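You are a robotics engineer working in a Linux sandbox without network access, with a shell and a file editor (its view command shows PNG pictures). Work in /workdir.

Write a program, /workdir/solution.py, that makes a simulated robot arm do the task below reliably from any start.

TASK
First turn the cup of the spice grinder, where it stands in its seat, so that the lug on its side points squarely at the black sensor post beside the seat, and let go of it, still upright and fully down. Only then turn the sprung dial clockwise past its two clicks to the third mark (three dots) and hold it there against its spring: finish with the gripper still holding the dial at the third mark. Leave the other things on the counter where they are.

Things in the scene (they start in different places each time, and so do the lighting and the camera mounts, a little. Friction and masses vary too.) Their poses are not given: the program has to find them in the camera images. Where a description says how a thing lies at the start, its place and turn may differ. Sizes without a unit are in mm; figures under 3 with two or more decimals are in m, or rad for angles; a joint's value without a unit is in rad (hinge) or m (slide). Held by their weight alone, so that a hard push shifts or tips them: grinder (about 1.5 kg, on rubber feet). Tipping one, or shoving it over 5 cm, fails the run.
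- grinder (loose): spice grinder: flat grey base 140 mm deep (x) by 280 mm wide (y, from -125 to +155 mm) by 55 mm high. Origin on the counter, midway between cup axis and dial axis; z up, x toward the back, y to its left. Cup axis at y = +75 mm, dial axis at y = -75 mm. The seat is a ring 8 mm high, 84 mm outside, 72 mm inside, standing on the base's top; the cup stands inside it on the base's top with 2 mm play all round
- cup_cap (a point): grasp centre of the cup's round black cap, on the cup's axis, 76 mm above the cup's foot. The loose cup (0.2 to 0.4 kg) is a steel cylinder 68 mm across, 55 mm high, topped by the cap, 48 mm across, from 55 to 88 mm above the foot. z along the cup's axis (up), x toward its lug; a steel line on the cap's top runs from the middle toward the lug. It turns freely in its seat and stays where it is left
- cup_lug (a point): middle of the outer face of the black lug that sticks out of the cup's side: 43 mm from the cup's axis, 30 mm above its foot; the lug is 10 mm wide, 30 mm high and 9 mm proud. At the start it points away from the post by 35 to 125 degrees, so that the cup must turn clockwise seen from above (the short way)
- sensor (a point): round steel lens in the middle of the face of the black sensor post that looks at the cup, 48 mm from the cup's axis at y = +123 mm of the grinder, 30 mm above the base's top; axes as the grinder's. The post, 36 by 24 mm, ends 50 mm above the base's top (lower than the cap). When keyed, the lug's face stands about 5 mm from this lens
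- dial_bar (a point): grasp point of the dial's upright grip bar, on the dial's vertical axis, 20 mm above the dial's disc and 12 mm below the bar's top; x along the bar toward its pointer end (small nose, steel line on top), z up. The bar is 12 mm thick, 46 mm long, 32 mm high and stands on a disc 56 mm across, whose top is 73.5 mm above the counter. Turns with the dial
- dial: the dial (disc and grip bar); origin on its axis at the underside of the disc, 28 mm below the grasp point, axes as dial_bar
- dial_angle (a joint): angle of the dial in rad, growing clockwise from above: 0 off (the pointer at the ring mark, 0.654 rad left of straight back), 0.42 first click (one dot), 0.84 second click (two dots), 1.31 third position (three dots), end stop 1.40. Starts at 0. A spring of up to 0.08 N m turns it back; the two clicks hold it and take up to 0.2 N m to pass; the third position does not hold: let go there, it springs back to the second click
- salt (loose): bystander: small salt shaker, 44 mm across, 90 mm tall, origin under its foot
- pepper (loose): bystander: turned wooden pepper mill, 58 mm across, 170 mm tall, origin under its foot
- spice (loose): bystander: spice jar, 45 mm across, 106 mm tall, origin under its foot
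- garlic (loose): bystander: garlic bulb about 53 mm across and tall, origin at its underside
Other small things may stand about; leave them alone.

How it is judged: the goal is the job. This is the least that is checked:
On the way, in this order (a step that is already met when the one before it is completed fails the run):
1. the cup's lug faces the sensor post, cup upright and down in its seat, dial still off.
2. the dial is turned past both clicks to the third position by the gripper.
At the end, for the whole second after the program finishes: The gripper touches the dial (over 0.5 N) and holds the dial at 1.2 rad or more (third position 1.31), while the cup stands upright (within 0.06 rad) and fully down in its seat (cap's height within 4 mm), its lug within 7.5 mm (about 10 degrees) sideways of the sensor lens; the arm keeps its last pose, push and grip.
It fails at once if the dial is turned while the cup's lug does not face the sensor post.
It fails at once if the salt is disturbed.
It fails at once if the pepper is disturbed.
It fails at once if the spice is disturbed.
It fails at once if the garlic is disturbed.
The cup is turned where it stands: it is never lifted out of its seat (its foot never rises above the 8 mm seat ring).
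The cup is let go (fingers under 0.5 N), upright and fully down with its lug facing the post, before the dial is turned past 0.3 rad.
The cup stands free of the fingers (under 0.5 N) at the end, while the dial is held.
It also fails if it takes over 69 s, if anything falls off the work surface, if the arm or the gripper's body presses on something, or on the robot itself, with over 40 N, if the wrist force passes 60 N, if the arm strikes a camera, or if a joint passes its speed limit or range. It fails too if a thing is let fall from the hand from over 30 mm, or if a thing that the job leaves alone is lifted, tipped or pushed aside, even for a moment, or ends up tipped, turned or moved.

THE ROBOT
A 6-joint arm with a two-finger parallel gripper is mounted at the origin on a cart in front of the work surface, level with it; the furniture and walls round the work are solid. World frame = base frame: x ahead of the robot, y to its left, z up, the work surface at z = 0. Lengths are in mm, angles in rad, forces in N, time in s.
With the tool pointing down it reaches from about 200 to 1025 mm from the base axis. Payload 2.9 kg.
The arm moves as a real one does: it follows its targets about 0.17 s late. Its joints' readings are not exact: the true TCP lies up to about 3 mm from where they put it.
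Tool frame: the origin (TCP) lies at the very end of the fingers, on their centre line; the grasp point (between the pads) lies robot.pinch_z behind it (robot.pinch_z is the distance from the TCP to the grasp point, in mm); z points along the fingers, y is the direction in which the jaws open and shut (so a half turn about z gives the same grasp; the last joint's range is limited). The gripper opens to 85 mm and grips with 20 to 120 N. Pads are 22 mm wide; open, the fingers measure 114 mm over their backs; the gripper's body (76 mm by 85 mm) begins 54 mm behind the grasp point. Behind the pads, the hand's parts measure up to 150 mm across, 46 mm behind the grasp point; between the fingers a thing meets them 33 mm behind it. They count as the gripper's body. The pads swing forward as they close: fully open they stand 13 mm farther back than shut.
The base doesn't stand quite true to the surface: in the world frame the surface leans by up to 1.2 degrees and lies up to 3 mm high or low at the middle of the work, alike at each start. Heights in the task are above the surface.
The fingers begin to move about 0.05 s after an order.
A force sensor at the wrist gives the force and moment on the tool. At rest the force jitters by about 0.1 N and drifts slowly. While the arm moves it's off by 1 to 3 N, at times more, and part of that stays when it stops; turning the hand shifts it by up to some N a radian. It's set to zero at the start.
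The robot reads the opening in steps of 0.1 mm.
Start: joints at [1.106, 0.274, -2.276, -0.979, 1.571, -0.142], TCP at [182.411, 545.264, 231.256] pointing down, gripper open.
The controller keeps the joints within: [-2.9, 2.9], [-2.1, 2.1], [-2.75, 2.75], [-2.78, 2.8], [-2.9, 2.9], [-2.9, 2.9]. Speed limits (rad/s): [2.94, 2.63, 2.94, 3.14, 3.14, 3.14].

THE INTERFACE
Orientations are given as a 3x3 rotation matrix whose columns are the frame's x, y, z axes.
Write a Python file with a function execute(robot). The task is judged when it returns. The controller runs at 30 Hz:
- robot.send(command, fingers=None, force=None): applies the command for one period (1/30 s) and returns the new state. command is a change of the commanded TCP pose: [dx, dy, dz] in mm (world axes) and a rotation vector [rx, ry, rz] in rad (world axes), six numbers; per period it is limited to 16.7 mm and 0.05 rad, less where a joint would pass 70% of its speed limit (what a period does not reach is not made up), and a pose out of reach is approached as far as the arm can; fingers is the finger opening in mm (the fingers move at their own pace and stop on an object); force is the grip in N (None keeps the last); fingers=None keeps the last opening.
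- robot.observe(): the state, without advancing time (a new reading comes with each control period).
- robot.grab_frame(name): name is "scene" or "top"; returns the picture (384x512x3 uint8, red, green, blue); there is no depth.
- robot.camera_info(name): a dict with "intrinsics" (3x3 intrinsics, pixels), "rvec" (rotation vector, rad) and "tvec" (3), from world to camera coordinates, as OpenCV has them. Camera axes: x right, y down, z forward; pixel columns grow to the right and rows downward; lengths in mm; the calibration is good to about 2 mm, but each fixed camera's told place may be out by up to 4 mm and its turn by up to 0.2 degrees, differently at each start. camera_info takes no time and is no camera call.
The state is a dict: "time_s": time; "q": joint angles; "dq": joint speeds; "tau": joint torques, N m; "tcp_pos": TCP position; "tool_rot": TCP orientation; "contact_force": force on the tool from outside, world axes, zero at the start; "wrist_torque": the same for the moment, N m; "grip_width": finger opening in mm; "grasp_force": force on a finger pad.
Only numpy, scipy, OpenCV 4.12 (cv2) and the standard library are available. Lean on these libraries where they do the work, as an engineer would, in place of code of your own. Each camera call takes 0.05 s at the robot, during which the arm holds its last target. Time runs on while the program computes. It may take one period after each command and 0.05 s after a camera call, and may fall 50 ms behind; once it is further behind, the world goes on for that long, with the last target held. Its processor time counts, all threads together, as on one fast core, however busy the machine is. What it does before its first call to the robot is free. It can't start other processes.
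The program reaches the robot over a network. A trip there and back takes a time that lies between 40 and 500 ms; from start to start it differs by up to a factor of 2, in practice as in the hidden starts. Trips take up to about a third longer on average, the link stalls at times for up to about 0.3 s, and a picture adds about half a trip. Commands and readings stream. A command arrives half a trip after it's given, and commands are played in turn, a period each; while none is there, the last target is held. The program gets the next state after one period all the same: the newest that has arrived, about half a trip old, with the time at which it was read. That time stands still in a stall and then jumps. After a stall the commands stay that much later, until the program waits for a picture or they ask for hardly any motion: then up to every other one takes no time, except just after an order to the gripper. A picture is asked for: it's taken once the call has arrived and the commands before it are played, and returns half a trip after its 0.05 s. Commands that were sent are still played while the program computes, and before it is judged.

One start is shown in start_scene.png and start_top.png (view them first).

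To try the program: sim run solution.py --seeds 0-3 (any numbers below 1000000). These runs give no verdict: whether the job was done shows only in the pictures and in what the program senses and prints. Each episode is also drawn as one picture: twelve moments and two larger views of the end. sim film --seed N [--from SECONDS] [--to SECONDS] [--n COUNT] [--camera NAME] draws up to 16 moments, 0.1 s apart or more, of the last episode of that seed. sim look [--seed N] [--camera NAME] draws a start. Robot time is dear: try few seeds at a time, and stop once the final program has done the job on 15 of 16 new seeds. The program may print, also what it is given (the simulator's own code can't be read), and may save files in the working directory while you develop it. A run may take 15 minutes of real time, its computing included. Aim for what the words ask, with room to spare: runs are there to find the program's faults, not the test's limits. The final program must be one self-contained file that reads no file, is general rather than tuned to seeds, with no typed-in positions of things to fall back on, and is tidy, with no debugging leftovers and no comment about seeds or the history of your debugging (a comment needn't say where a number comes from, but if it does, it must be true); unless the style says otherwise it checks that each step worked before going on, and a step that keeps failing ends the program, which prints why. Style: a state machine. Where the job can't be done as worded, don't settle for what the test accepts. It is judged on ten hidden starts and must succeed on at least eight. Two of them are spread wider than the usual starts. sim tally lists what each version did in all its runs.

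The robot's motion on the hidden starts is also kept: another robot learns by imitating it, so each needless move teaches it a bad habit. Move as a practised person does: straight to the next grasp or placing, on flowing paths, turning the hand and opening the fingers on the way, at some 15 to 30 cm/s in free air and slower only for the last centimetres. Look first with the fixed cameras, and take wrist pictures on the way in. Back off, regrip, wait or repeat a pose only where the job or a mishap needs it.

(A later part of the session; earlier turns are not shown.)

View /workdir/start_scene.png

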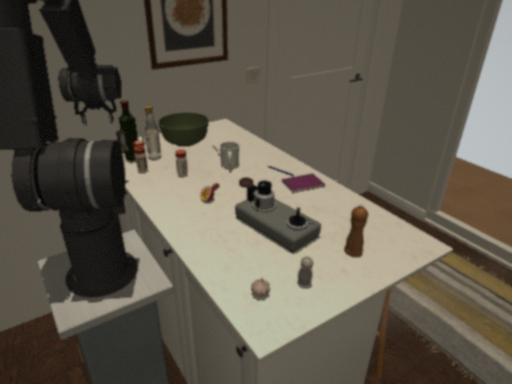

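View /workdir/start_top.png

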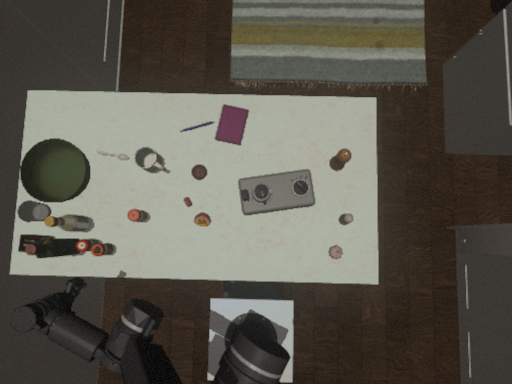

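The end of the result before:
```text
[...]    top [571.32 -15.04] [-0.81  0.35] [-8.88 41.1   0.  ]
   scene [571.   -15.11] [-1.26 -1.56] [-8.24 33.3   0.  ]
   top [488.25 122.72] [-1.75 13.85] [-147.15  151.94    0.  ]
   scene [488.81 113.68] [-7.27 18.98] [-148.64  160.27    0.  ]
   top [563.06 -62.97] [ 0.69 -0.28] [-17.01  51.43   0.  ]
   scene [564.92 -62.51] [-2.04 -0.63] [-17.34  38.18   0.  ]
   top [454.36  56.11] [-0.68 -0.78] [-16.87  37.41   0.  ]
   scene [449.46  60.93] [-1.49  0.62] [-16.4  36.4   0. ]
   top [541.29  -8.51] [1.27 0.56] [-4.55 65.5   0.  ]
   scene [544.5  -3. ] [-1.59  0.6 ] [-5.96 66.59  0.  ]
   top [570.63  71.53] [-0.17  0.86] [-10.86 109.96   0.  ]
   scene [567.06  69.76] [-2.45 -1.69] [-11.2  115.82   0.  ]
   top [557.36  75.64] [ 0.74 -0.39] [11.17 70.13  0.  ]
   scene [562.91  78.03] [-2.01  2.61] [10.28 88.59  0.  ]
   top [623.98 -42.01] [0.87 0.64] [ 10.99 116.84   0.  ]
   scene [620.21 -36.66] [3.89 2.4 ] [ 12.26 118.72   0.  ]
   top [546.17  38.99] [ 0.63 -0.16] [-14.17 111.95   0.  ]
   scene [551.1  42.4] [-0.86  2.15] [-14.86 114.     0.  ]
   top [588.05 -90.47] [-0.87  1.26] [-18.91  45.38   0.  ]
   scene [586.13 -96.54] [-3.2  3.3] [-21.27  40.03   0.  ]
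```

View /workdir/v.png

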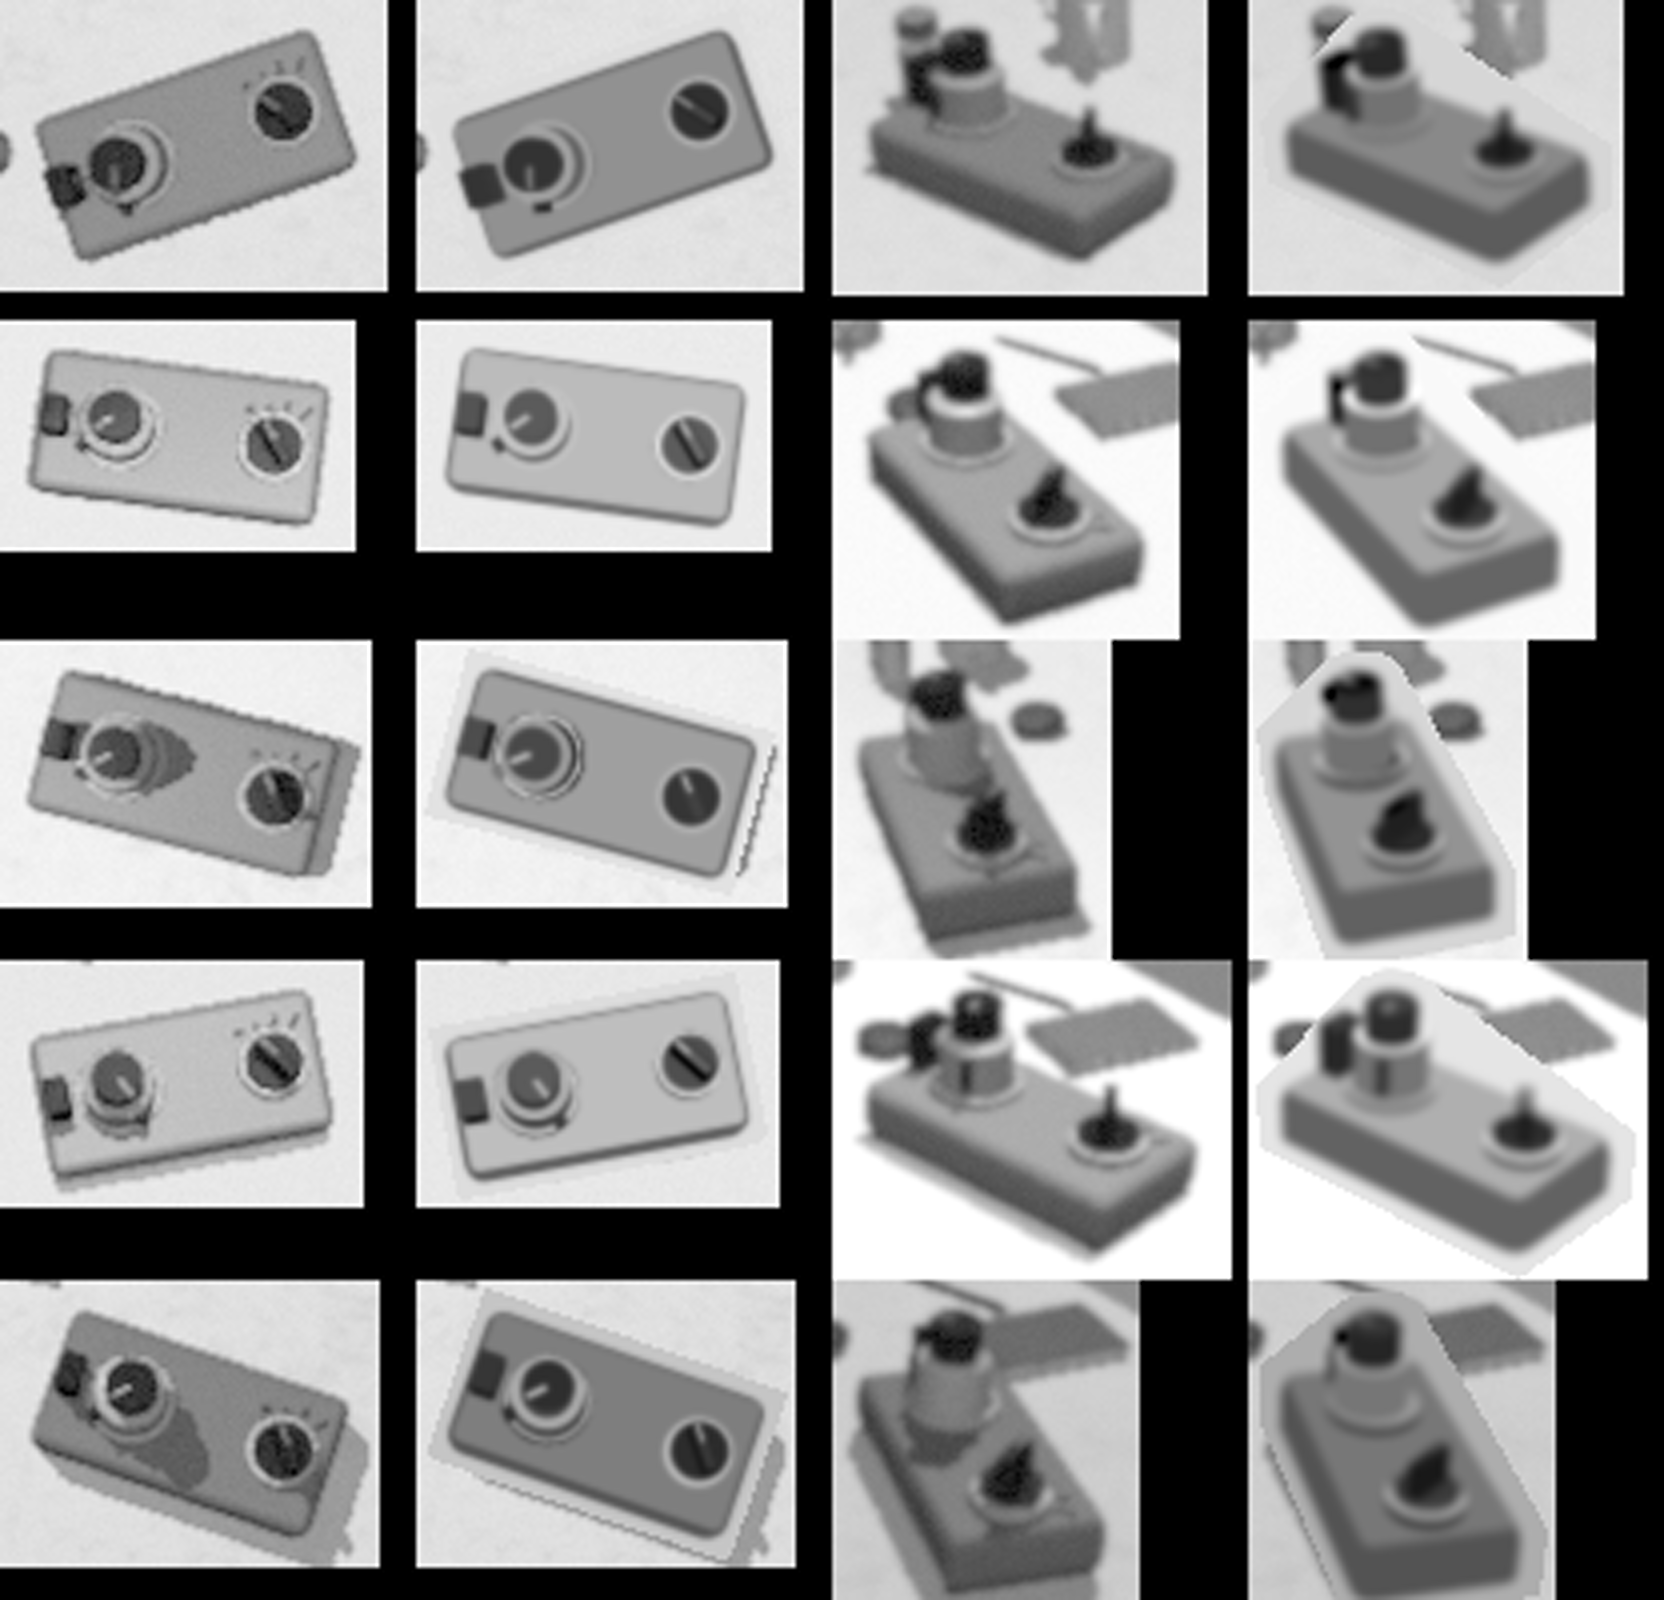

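```bash
cd /workdir; cat > part_vision.py <<'E'
"""Key the spice grinder's cup to its sensor post, then hold its dial at the third mark.

The grinder is found by fitting a rendered model of it to both fixed cameras.
A state machine (class Job) then does the work, checking each step.
Lengths are in mm, angles in rad, forces in N, times in s.
"""
import itertools

import cv2
import numpy as np
from scipy.interpolate import BSpline
from scipy.ndimage import map_coordinates
from scipy.spatial.transform import Rotation

# The grinder in its own frame, whose origin is on the counter.
BASE_TOP = 55.0
CUP_TOP, CAP_TOP = BASE_TOP + 55.0, BASE_TOP + 88.0
DISC_TOP, BAR_TOP = 73.5, 105.5
CUP_AXIS, DIAL_AXIS = np.array([0.0, 75.0]), np.array([0.0, -75.0])
CAP_WIDTH, BAR_WIDTH = 48.0, 12.0
DIAL_OFF = 0.654        # the pointer's direction at "off", from the grinder's x axis
DIAL_THIRD = 1.31

# A pose of the model: the grinder's place and yaw, the cup's offset in its seat,
# and the lug's angle from the post, counter-clockwise.
X, Y, Z, YAW, CUP_X, CUP_Y, LUG = range(7)
FIT_STEP = np.array([1.0, 1.0, 1.0, 0.01, 1.0, 1.0, 0.05])


# ------------------------------------------------------------------ geometry

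def rot_z(angle):
    c, s = np.cos(angle), np.sin(angle)
    return np.array([[c, -s, 0.0], [s, c, 0.0], [0.0, 0.0, 1.0]])


def wrap(angle, period=2 * np.pi):
    return (angle + period / 2) % period - period / 2


def circle(radius, centre=(0.0, 0.0), n=24):
    a = np.arange(n) * 2 * np.pi / n
    return radius * np.c_[np.cos(a), np.sin(a)] + centre


def box(x0, x1, y0, y1, corner=0.0):
    corners = itertools.product((x0 + corner, x1 - corner), (y0 + corner, y1 - corner))
    return np.vstack([circle(corner, c, 12 if corner else 1) for c in corners])


def prism(outline, *heights):
    return np.vstack([np.c_[outline, np.full(len(outline), z)] for z in heights])


def solid(name, body, outline, face, bottom, top, bevel):
    """An upright solid as two convex parts with a shade each: its side and its top face."""
    top_face = prism(face, top)
    side = np.vstack([prism(outline, bottom, top - bevel), top_face])
    return {name + " side": (body, side), name: (body, top_face)}


# The parts in the order in which they are painted: name -> (body, corner points).
PARTS = {
    **solid("base", "base", box(-70, 70, -125, 155, 14), box(-64, 64, -119, 149, 8), 4, BASE_TOP, 12),
    **solid("seat", "base", circle(42, CUP_AXIS), circle(41.5, CUP_AXIS), BASE_TOP, BASE_TOP + 8, 0),
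    "gap": ("base", prism(circle(36, CUP_AXIS), BASE_TOP + 8)),
    **solid("bezel", "base", circle(33, DIAL_AXIS), circle(32, DIAL_AXIS), BASE_TOP, BASE_TOP + 9, 0),
    **solid("post", "base", box(-18, 18, 123, 147, 3), box(-17, 17, 124, 146, 3), BASE_TOP, BASE_TOP + 50, 2),
    "lug": ("cup", prism(box(33.6, 43, -5, 5), BASE_TOP + 15, BASE_TOP + 45)),
    **solid("cup", "cup", circle(34), circle(33.5), BASE_TOP + 8, CUP_TOP, 1),
    **solid("cap", "cup", circle(24), circle(22), CUP_TOP, CAP_TOP, 3),
    "cap line": ("cup", prism(box(2, 21, -2, 2), CAP_TOP)),
    **solid("disc", "dial", circle(28), circle(26.5), DISC_TOP - 7, DISC_TOP, 1.5),
    **solid("bar", "dial", box(-23, 23, -6, 6, 3), box(-21, 21, -5, 5, 2), DISC_TOP, BAR_TOP, 2),
    "bar line": ("dial", prism(box(5, 22, -1.2, 1.2), BAR_TOP)),
}
LABEL = {name: i for i, name in enumerate(["counter", *PARTS])}

# Convex regions round the model within which a picture is compared with it.
WHOLE = [np.vstack([prism(box(-80, 80, -135, 165), -5, 60), prism(circle(35, CUP_AXIS), 155),
                    prism(circle(35, DIAL_AXIS), 115)])]
NEAR_CUP = [np.vstack([prism(circle(50, CUP_AXIS), BASE_TOP, BASE_TOP + 45),
                       prism(circle(31, CUP_AXIS), CAP_TOP + 5)]),
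            prism(box(-24, 24, 120, 150), BASE_TOP, BASE_TOP + 50)]
NEAR_DIAL = [np.vstack([prism(circle(40, DIAL_AXIS), BASE_TOP), prism(circle(30, DIAL_AXIS), BAR_TOP + 3)])]


def frame(pose, body):
    """Rotation and origin, in the world, of the base, the cup or the dial (at off)."""
    centre, angle = {"base": ((0.0, 0.0), 0.0),
                     "cup": (CUP_AXIS + pose[[CUP_X, CUP_Y]], np.pi / 2 + pose[LUG]),
                     "dial": (DIAL_AXIS, DIAL_OFF)}[body]
    return rot_z(pose[YAW] + angle), pose[:3] + rot_z(pose[YAW])[:, :2] @ centre


def to_world(pose, points):
    return points @ rot_z(pose[YAW]).T + pose[:3]


# -------------------------------------------------------------------- vision

class Picture:
    """A grey picture with its camera's calibration."""
    BLUR = {"top": 0.65, "scene": 1.2}      # pixels

    def __init__(self, robot, name):
        info = robot.camera_info(name)
        self.K = np.array(info["intrinsics"], float)
        self.R = cv2.Rodrigues(np.array(info["rvec"], float))[0]
        self.t = np.array(info["tvec"], float).ravel()
        self.eye = -self.R.T @ self.t
        self.blur = self.BLUR[name]
        self.grey = robot.grab_frame(name).mean(axis=2, dtype=np.float32)

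    def project(self, points):
        p = (points @ self.R.T + self.t) @ self.K.T
        return p[:, :2] / p[:, 2:]

    def on_level(self, pixels, z):
        rays = np.c_[pixels, np.ones(len(pixels))] @ np.linalg.inv(self.K).T @ self.R
        return (self.eye + rays * (z - self.eye[2]) / rays[:, 2:])[:, :2]


class Patch:
    """Part of a picture, to be explained by the model with one free shade per part."""

    def __init__(self, picture, pose, regions, supersample=6):
        self.picture, self.sub = picture, supersample
        outlines = [picture.project(to_world(pose, r)) for r in regions]
        points, size = np.vstack(outlines), np.array(picture.grey.shape[::-1])
        self.corner = np.clip(points.min(0).astype(int) - 2, 0, size - 8)
        far = np.clip(points.max(0).astype(int) + 4, self.corner + 8, size)
        grey = picture.grey[self.corner[1]:far[1], self.corner[0]:far[0]]
        mask = np.zeros(grey.shape, np.uint8)
        for outline in outlines:
            cv2.fillConvexPoly(mask, cv2.convexHull(np.round(outline - self.corner).astype(np.int32)), 1)
        self.mask = mask > 0
        self.values = grey[self.mask]
        cells = np.arange(mask.size).reshape(mask.shape) * len(LABEL)
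        self.cells = cells.repeat(self.sub, 0).repeat(self.sub, 1)

    def _labels(self, pose):
        frames = {body: frame(pose, body) for body in ("base", "cup", "dial")}
        order = list(PARTS)
        rot, origin = frames["cup"]
        if rot[:, 0] @ (self.picture.eye - origin) > 34:     # the lug is on the cup's near side
            order.remove("lug")
            order.insert(order.index("cup"), "lug")
        labels = np.zeros(self.cells.shape, np.uint8)
        for name in order:
            body, points = PARTS[name]
            rot, origin = frames[body]
            px = (self.picture.project(points @ rot.T + origin) - self.corner + 0.5) * self.sub - 0.5
            hull = cv2.convexHull(np.round(px * 16).astype(np.int32))
            cv2.fillConvexPoly(labels, hull, LABEL[name], cv2.LINE_8, 4)
        return labels

    def _blurred(self, image):
        return cv2.GaussianBlur(image, (5, 5), self.picture.blur)[self.mask]

    def _render(self, pose, shades):
        table = np.zeros(256, np.float32)
        table[:len(shades)] = shades
        fine = cv2.LUT(self._labels(pose), table)
        return self._blurred(cv2.resize(fine, self.mask.shape[::-1], interpolation=cv2.INTER_AREA))

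    def explain(self, pose):
        """The parts' best shades at this pose, and the residual that they leave."""
        n = len(LABEL)
        count = np.bincount((self.cells + self._labels(pose)).ravel(), minlength=self.mask.size * n)
        cover = self._blurred(count.reshape(*self.mask.shape, n).astype(np.float32)) / self.sub ** 2
        cover = cover.astype(float)
        shades = np.linalg.solve(cover.T @ cover + 0.01 * np.eye(n),
                                 cover.T @ self.values + 0.01 * self.values.mean())
        return shades, self.values - cover @ shades

    def misfit(self, pose):
        """The residual as a share of the patch's own contrast."""
        return np.abs(self.explain(pose)[1]).mean() / (self.values.std() + 1e-6)

    def fit(self, pose, free, rounds=5):
        """Robust Gauss-Newton steps on the free entries of the pose."""
        pose = pose.copy()
        for _ in range(rounds):
            shades, residual = self.explain(pose)
            jac = np.array([self._render(pose + d, shades) - self._render(pose - d, shades)
                            for d in np.diag(FIT_STEP)[free]]) / 2
            weighted = jac / np.hypot(1.0, residual / 8.0)
            step = np.linalg.solve(weighted @ jac.T + 20 * np.eye(len(free)), weighted @ residual)
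            pose[free] += step.clip(-3, 3) * FIT_STEP[free]
            if np.abs(step).max() < 0.12:
                break
        return pose

    def find_lug(self, pose, angles):
        """The pose with that lug angle at which a dark lug and a bright line explain most."""
        def cost(angle):
            shades, residual = self.explain(np.r_[pose[:LUG], angle])
            wrong = (shades[LABEL["lug"]] > shades[LABEL["seat"]]) + 1.0 * (
                shades[LABEL["cap line"]] < shades[LABEL["cap"]])
            return np.abs(residual).mean() * (1 + 0.05 * wrong)
        return np.r_[pose[:LUG], min(angles, key=cost)]


def grinder_guesses(top):
    """Rough poses, best first, from pairs of dark discs spaced like the cap and the dial."""
    logs = np.log(top.grey + 10)
    scale = top.K[0, 0] / (top.eye[2] - BAR_TOP)
    n = int(np.ceil(38 * scale))
    v, u = np.mgrid[-n:n + 1, -n:n + 1]
    radius = np.hypot(u, v) / scale

    def mean(kernel):
        return cv2.filter2D(logs, -1, (kernel / kernel.sum()).astype(np.float32))

    ring = (radius > 28) & (radius < 37)
    sides = [mean(ring & m) for m in (u > abs(v), -u > abs(v), v > abs(u), -v > abs(u))]
    score = (np.min(sides, 0) + np.mean(sides, 0)) / 2 - mean(radius < 21)
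    v, u = np.nonzero((score == cv2.dilate(score, np.ones((7, 7)))) & (score > 0.08))
    discs = np.c_[u, v][np.argsort(-score[v, u])[:80]]
    caps, dials = top.on_level(discs, CAP_TOP - 8), top.on_level(discs, DISC_TOP)
    spacing = np.linalg.norm(caps[:, None] - dials[None], axis=2)

    dark = [prism(circle(14, CUP_AXIS, 12), CAP_TOP), prism(circle(19, DIAL_AXIS, 12), DISC_TOP),
            prism(np.array(list(itertools.product((-9, -3, 3, 9), (131, 135, 139)))), BASE_TOP + 50)]
    plain = [*itertools.product(range(-55, 56, 22), (-25, -8, 9)), *itertools.product((-55, 55), (-110, 115, 135))]
    probes = np.vstack(dark + [prism(np.array(plain), BASE_TOP)])
    guesses = []
    for i, j in np.argwhere(abs(spacing - np.linalg.norm(CUP_AXIS - DIAL_AXIS)) < 15):
        dx, dy = caps[i] - dials[j]
        pose = np.r_[(caps[i] + dials[j]) / 2, 0, np.arctan2(-dx, dy), 0, 0, np.pi / 2]
        seen = map_coordinates(logs, top.project(to_world(pose, probes)).T[::-1], order=1, mode="nearest")
        blacks, base = seen[:36].reshape(3, -1).mean(1), seen[36:]
        spread = 0.1 + np.abs(base - np.median(base)).mean() + np.ptp(blacks)
        guesses.append(((np.median(base) - blacks.max()) / spread, pose))
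    return [pose for merit, pose in sorted(guesses, key=lambda g: -g[0]) if merit > 0.3]


def find_grinder(top):
    """The model's pose in the top camera, or None if nothing there fits it."""
    patches = [(Patch(top, pose, WHOLE, 3), pose) for pose in grinder_guesses(top)[:6]]
    if not patches:
        return None
    patch, pose = min(patches, key=lambda c: c[0].misfit(c[1]))
    pose = patch.fit(pose, [X, Y, YAW], 3)
    if patch.misfit(pose) > 0.45:
        return None
    pose = Patch(top, pose, NEAR_CUP, 4).find_lug(pose, np.radians(np.arange(0, 170, 8)))
    return Patch(top, pose, NEAR_CUP + NEAR_DIAL).fit(pose, [X, Y, YAW, CUP_X, CUP_Y, LUG], 6)


def triangulate(top, scene, pose):
    """The shift that brings the top camera's pose to where both cameras together put the grinder."""
    other = Patch(scene, pose, WHOLE, 3).fit(pose, [X, Y], 4)
    other = Patch(scene, other, NEAR_CUP + NEAR_DIAL, 4).fit(other, [X, Y], 4)
    if np.linalg.norm(other[:3] - pose[:3]) > 20:
        return np.zeros(3)
    rows, wanted = [np.array([[0.0, 0.0, 1.0]])], [[0.0]]        # the counter is near z = 0
    for picture, seen in ((top, pose), (scene, other)):
        ray = seen[:3] + [0, 0, BAR_TOP] - picture.eye
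        across = np.eye(3) - np.outer(ray, ray) / (ray @ ray)
        rows.append(across)
        wanted.append(across @ (seen[:3] - pose[:3]))
    return np.linalg.lstsq(np.vstack(rows), np.concatenate(wanted), rcond=None)[0]

E
cat > t3.py <<'E'
from part_vision import *
import pickle,time,glob
np.set_printoptions(precision=2,suppress=True,linewidth=170)
class R:
    def __init__(s,d):s.d=d
    def camera_info(s,n):return s.d[n+'_info']
    def grab_frame(s,n):return s.d[n][0]
if __name__=='__main__':
  for f in sorted(glob.glob('data/c*.pkl')):
    r=R(pickle.load(open(f,'rb')));t=time.process_time()
    top,sc=Picture(r,'top'),Picture(r,'scene');p=find_grinder(top);t1=time.process_time()-t;sh=triangulate(top,sc,p);t=time.process_time()-t
    mf=np.array([Patch(top,q,WHOLE,3).misfit(q) for q in grinder_guesses(top)[:6]])
    line=Patch(top,p,[prism(circle(19,CUP_AXIS),CAP_TOP)]).fit(p,[LUG],10)[LUG]
    lp=(rot_z(np.pi/2+p[LUG])@[40,0,0])[:2]+CUP_AXIS
    lug=Patch(top,p,[prism(circle(17,lp),BASE_TOP+40)]).fit(p,[LUG],10)[LUG]
    print(f[5:8],p[:2],p[4:6],np.degrees([p[YAW],p[LUG],line-p[LUG],lug-p[LUG]]),sh,round(t1,2),round(t,2),mf)
E
OMP_NUM_THREADS=1 python3 t3.py
```

```text
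c00 [467.89 198.52] [-0.03  0.88] [18.13 72.14  2.89 -0.81] [ 1.93 -1.01  0.1 ] 0.61 0.71 [0.17 0.7  0.69 0.76 0.62 0.75]
c01 [606.77   3.24] [-0.92  0.68] [-20.02 102.56  -6.02   0.82] [-0.29  0.45  0.42] 0.58 0.64 [0.2  0.78 0.72 0.84 0.74 0.81]
c02 [571.33 -14.98] [-0.75  0.3 ] [-8.88 40.75  3.2  -0.33] [-0.14  0.04 -0.07] 0.62 0.69 [0.24 0.73 0.74 0.73 0.74 0.73]
c03 [551.15 -80.79] [0.1  0.16] [ 3.43 51.31 -1.6  -0.05] [-1.49  1.21  0.3 ] 0.65 0.74 [0.24 0.65 0.48 0.77 0.74 0.49]
c04 [563.03 -62.95] [ 0.74 -0.34] [-16.97  51.45  -1.44   0.29] [ 0.28 -0.06  0.17] 0.78 0.88 [0.24 0.53 0.79 0.69 0.81 0.78]
c05 [454.18  55.76] [-0.58 -0.78] [-16.88  35.26  -0.34   4.64] [-2.63  1.67  0.3 ] 0.73 0.84 [0.83 0.33 0.8  0.64 0.59 0.86]
c06 [541.34  -8.49] [1.11 0.47] [-4.58 65.47 -4.91  1.74] [-0.    1.    1.46] 0.73 0.84 [0.24 0.78 0.65 0.81 0.78 0.86]
c07 [570.62  71.53] [-0.19  0.79] [-10.87 109.82  -1.54   0.18] [-1.18  0.29 -0.79] 0.59 0.7 [0.18 0.71 0.76 0.75 0.71 0.79]
c08 [557.27  75.56] [ 0.84 -0.57] [11.25 69.13 -4.97  0.86] [ 1.22 -0.32  0.75] 0.63 0.7 [0.3  0.72 0.82 0.73 0.79 0.76]
c09 [624.08 -42.  ] [0.67 0.71] [ 10.94 117.77   5.77  -2.8 ] [-2.47  2.16  0.75] 0.64 0.73 [0.33 0.86 0.78 0.7  0.81 0.8 ]
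c10 [546.06  38.96] [ 0.6  -0.22] [-14.18 111.67   1.64  -0.43] [1.16 0.24 1.62] 0.5 0.56 [0.18 0.68 0.44 0.75 0.74 0.78]
c11 [587.61 -90.52] [0.08 1.43] [-18.67  44.94  -1.04   1.52] [-0.08 -0.88 -1.25] 0.76 0.86 [0.41 0.49 0.72 0.74 0.81 0.73]
```

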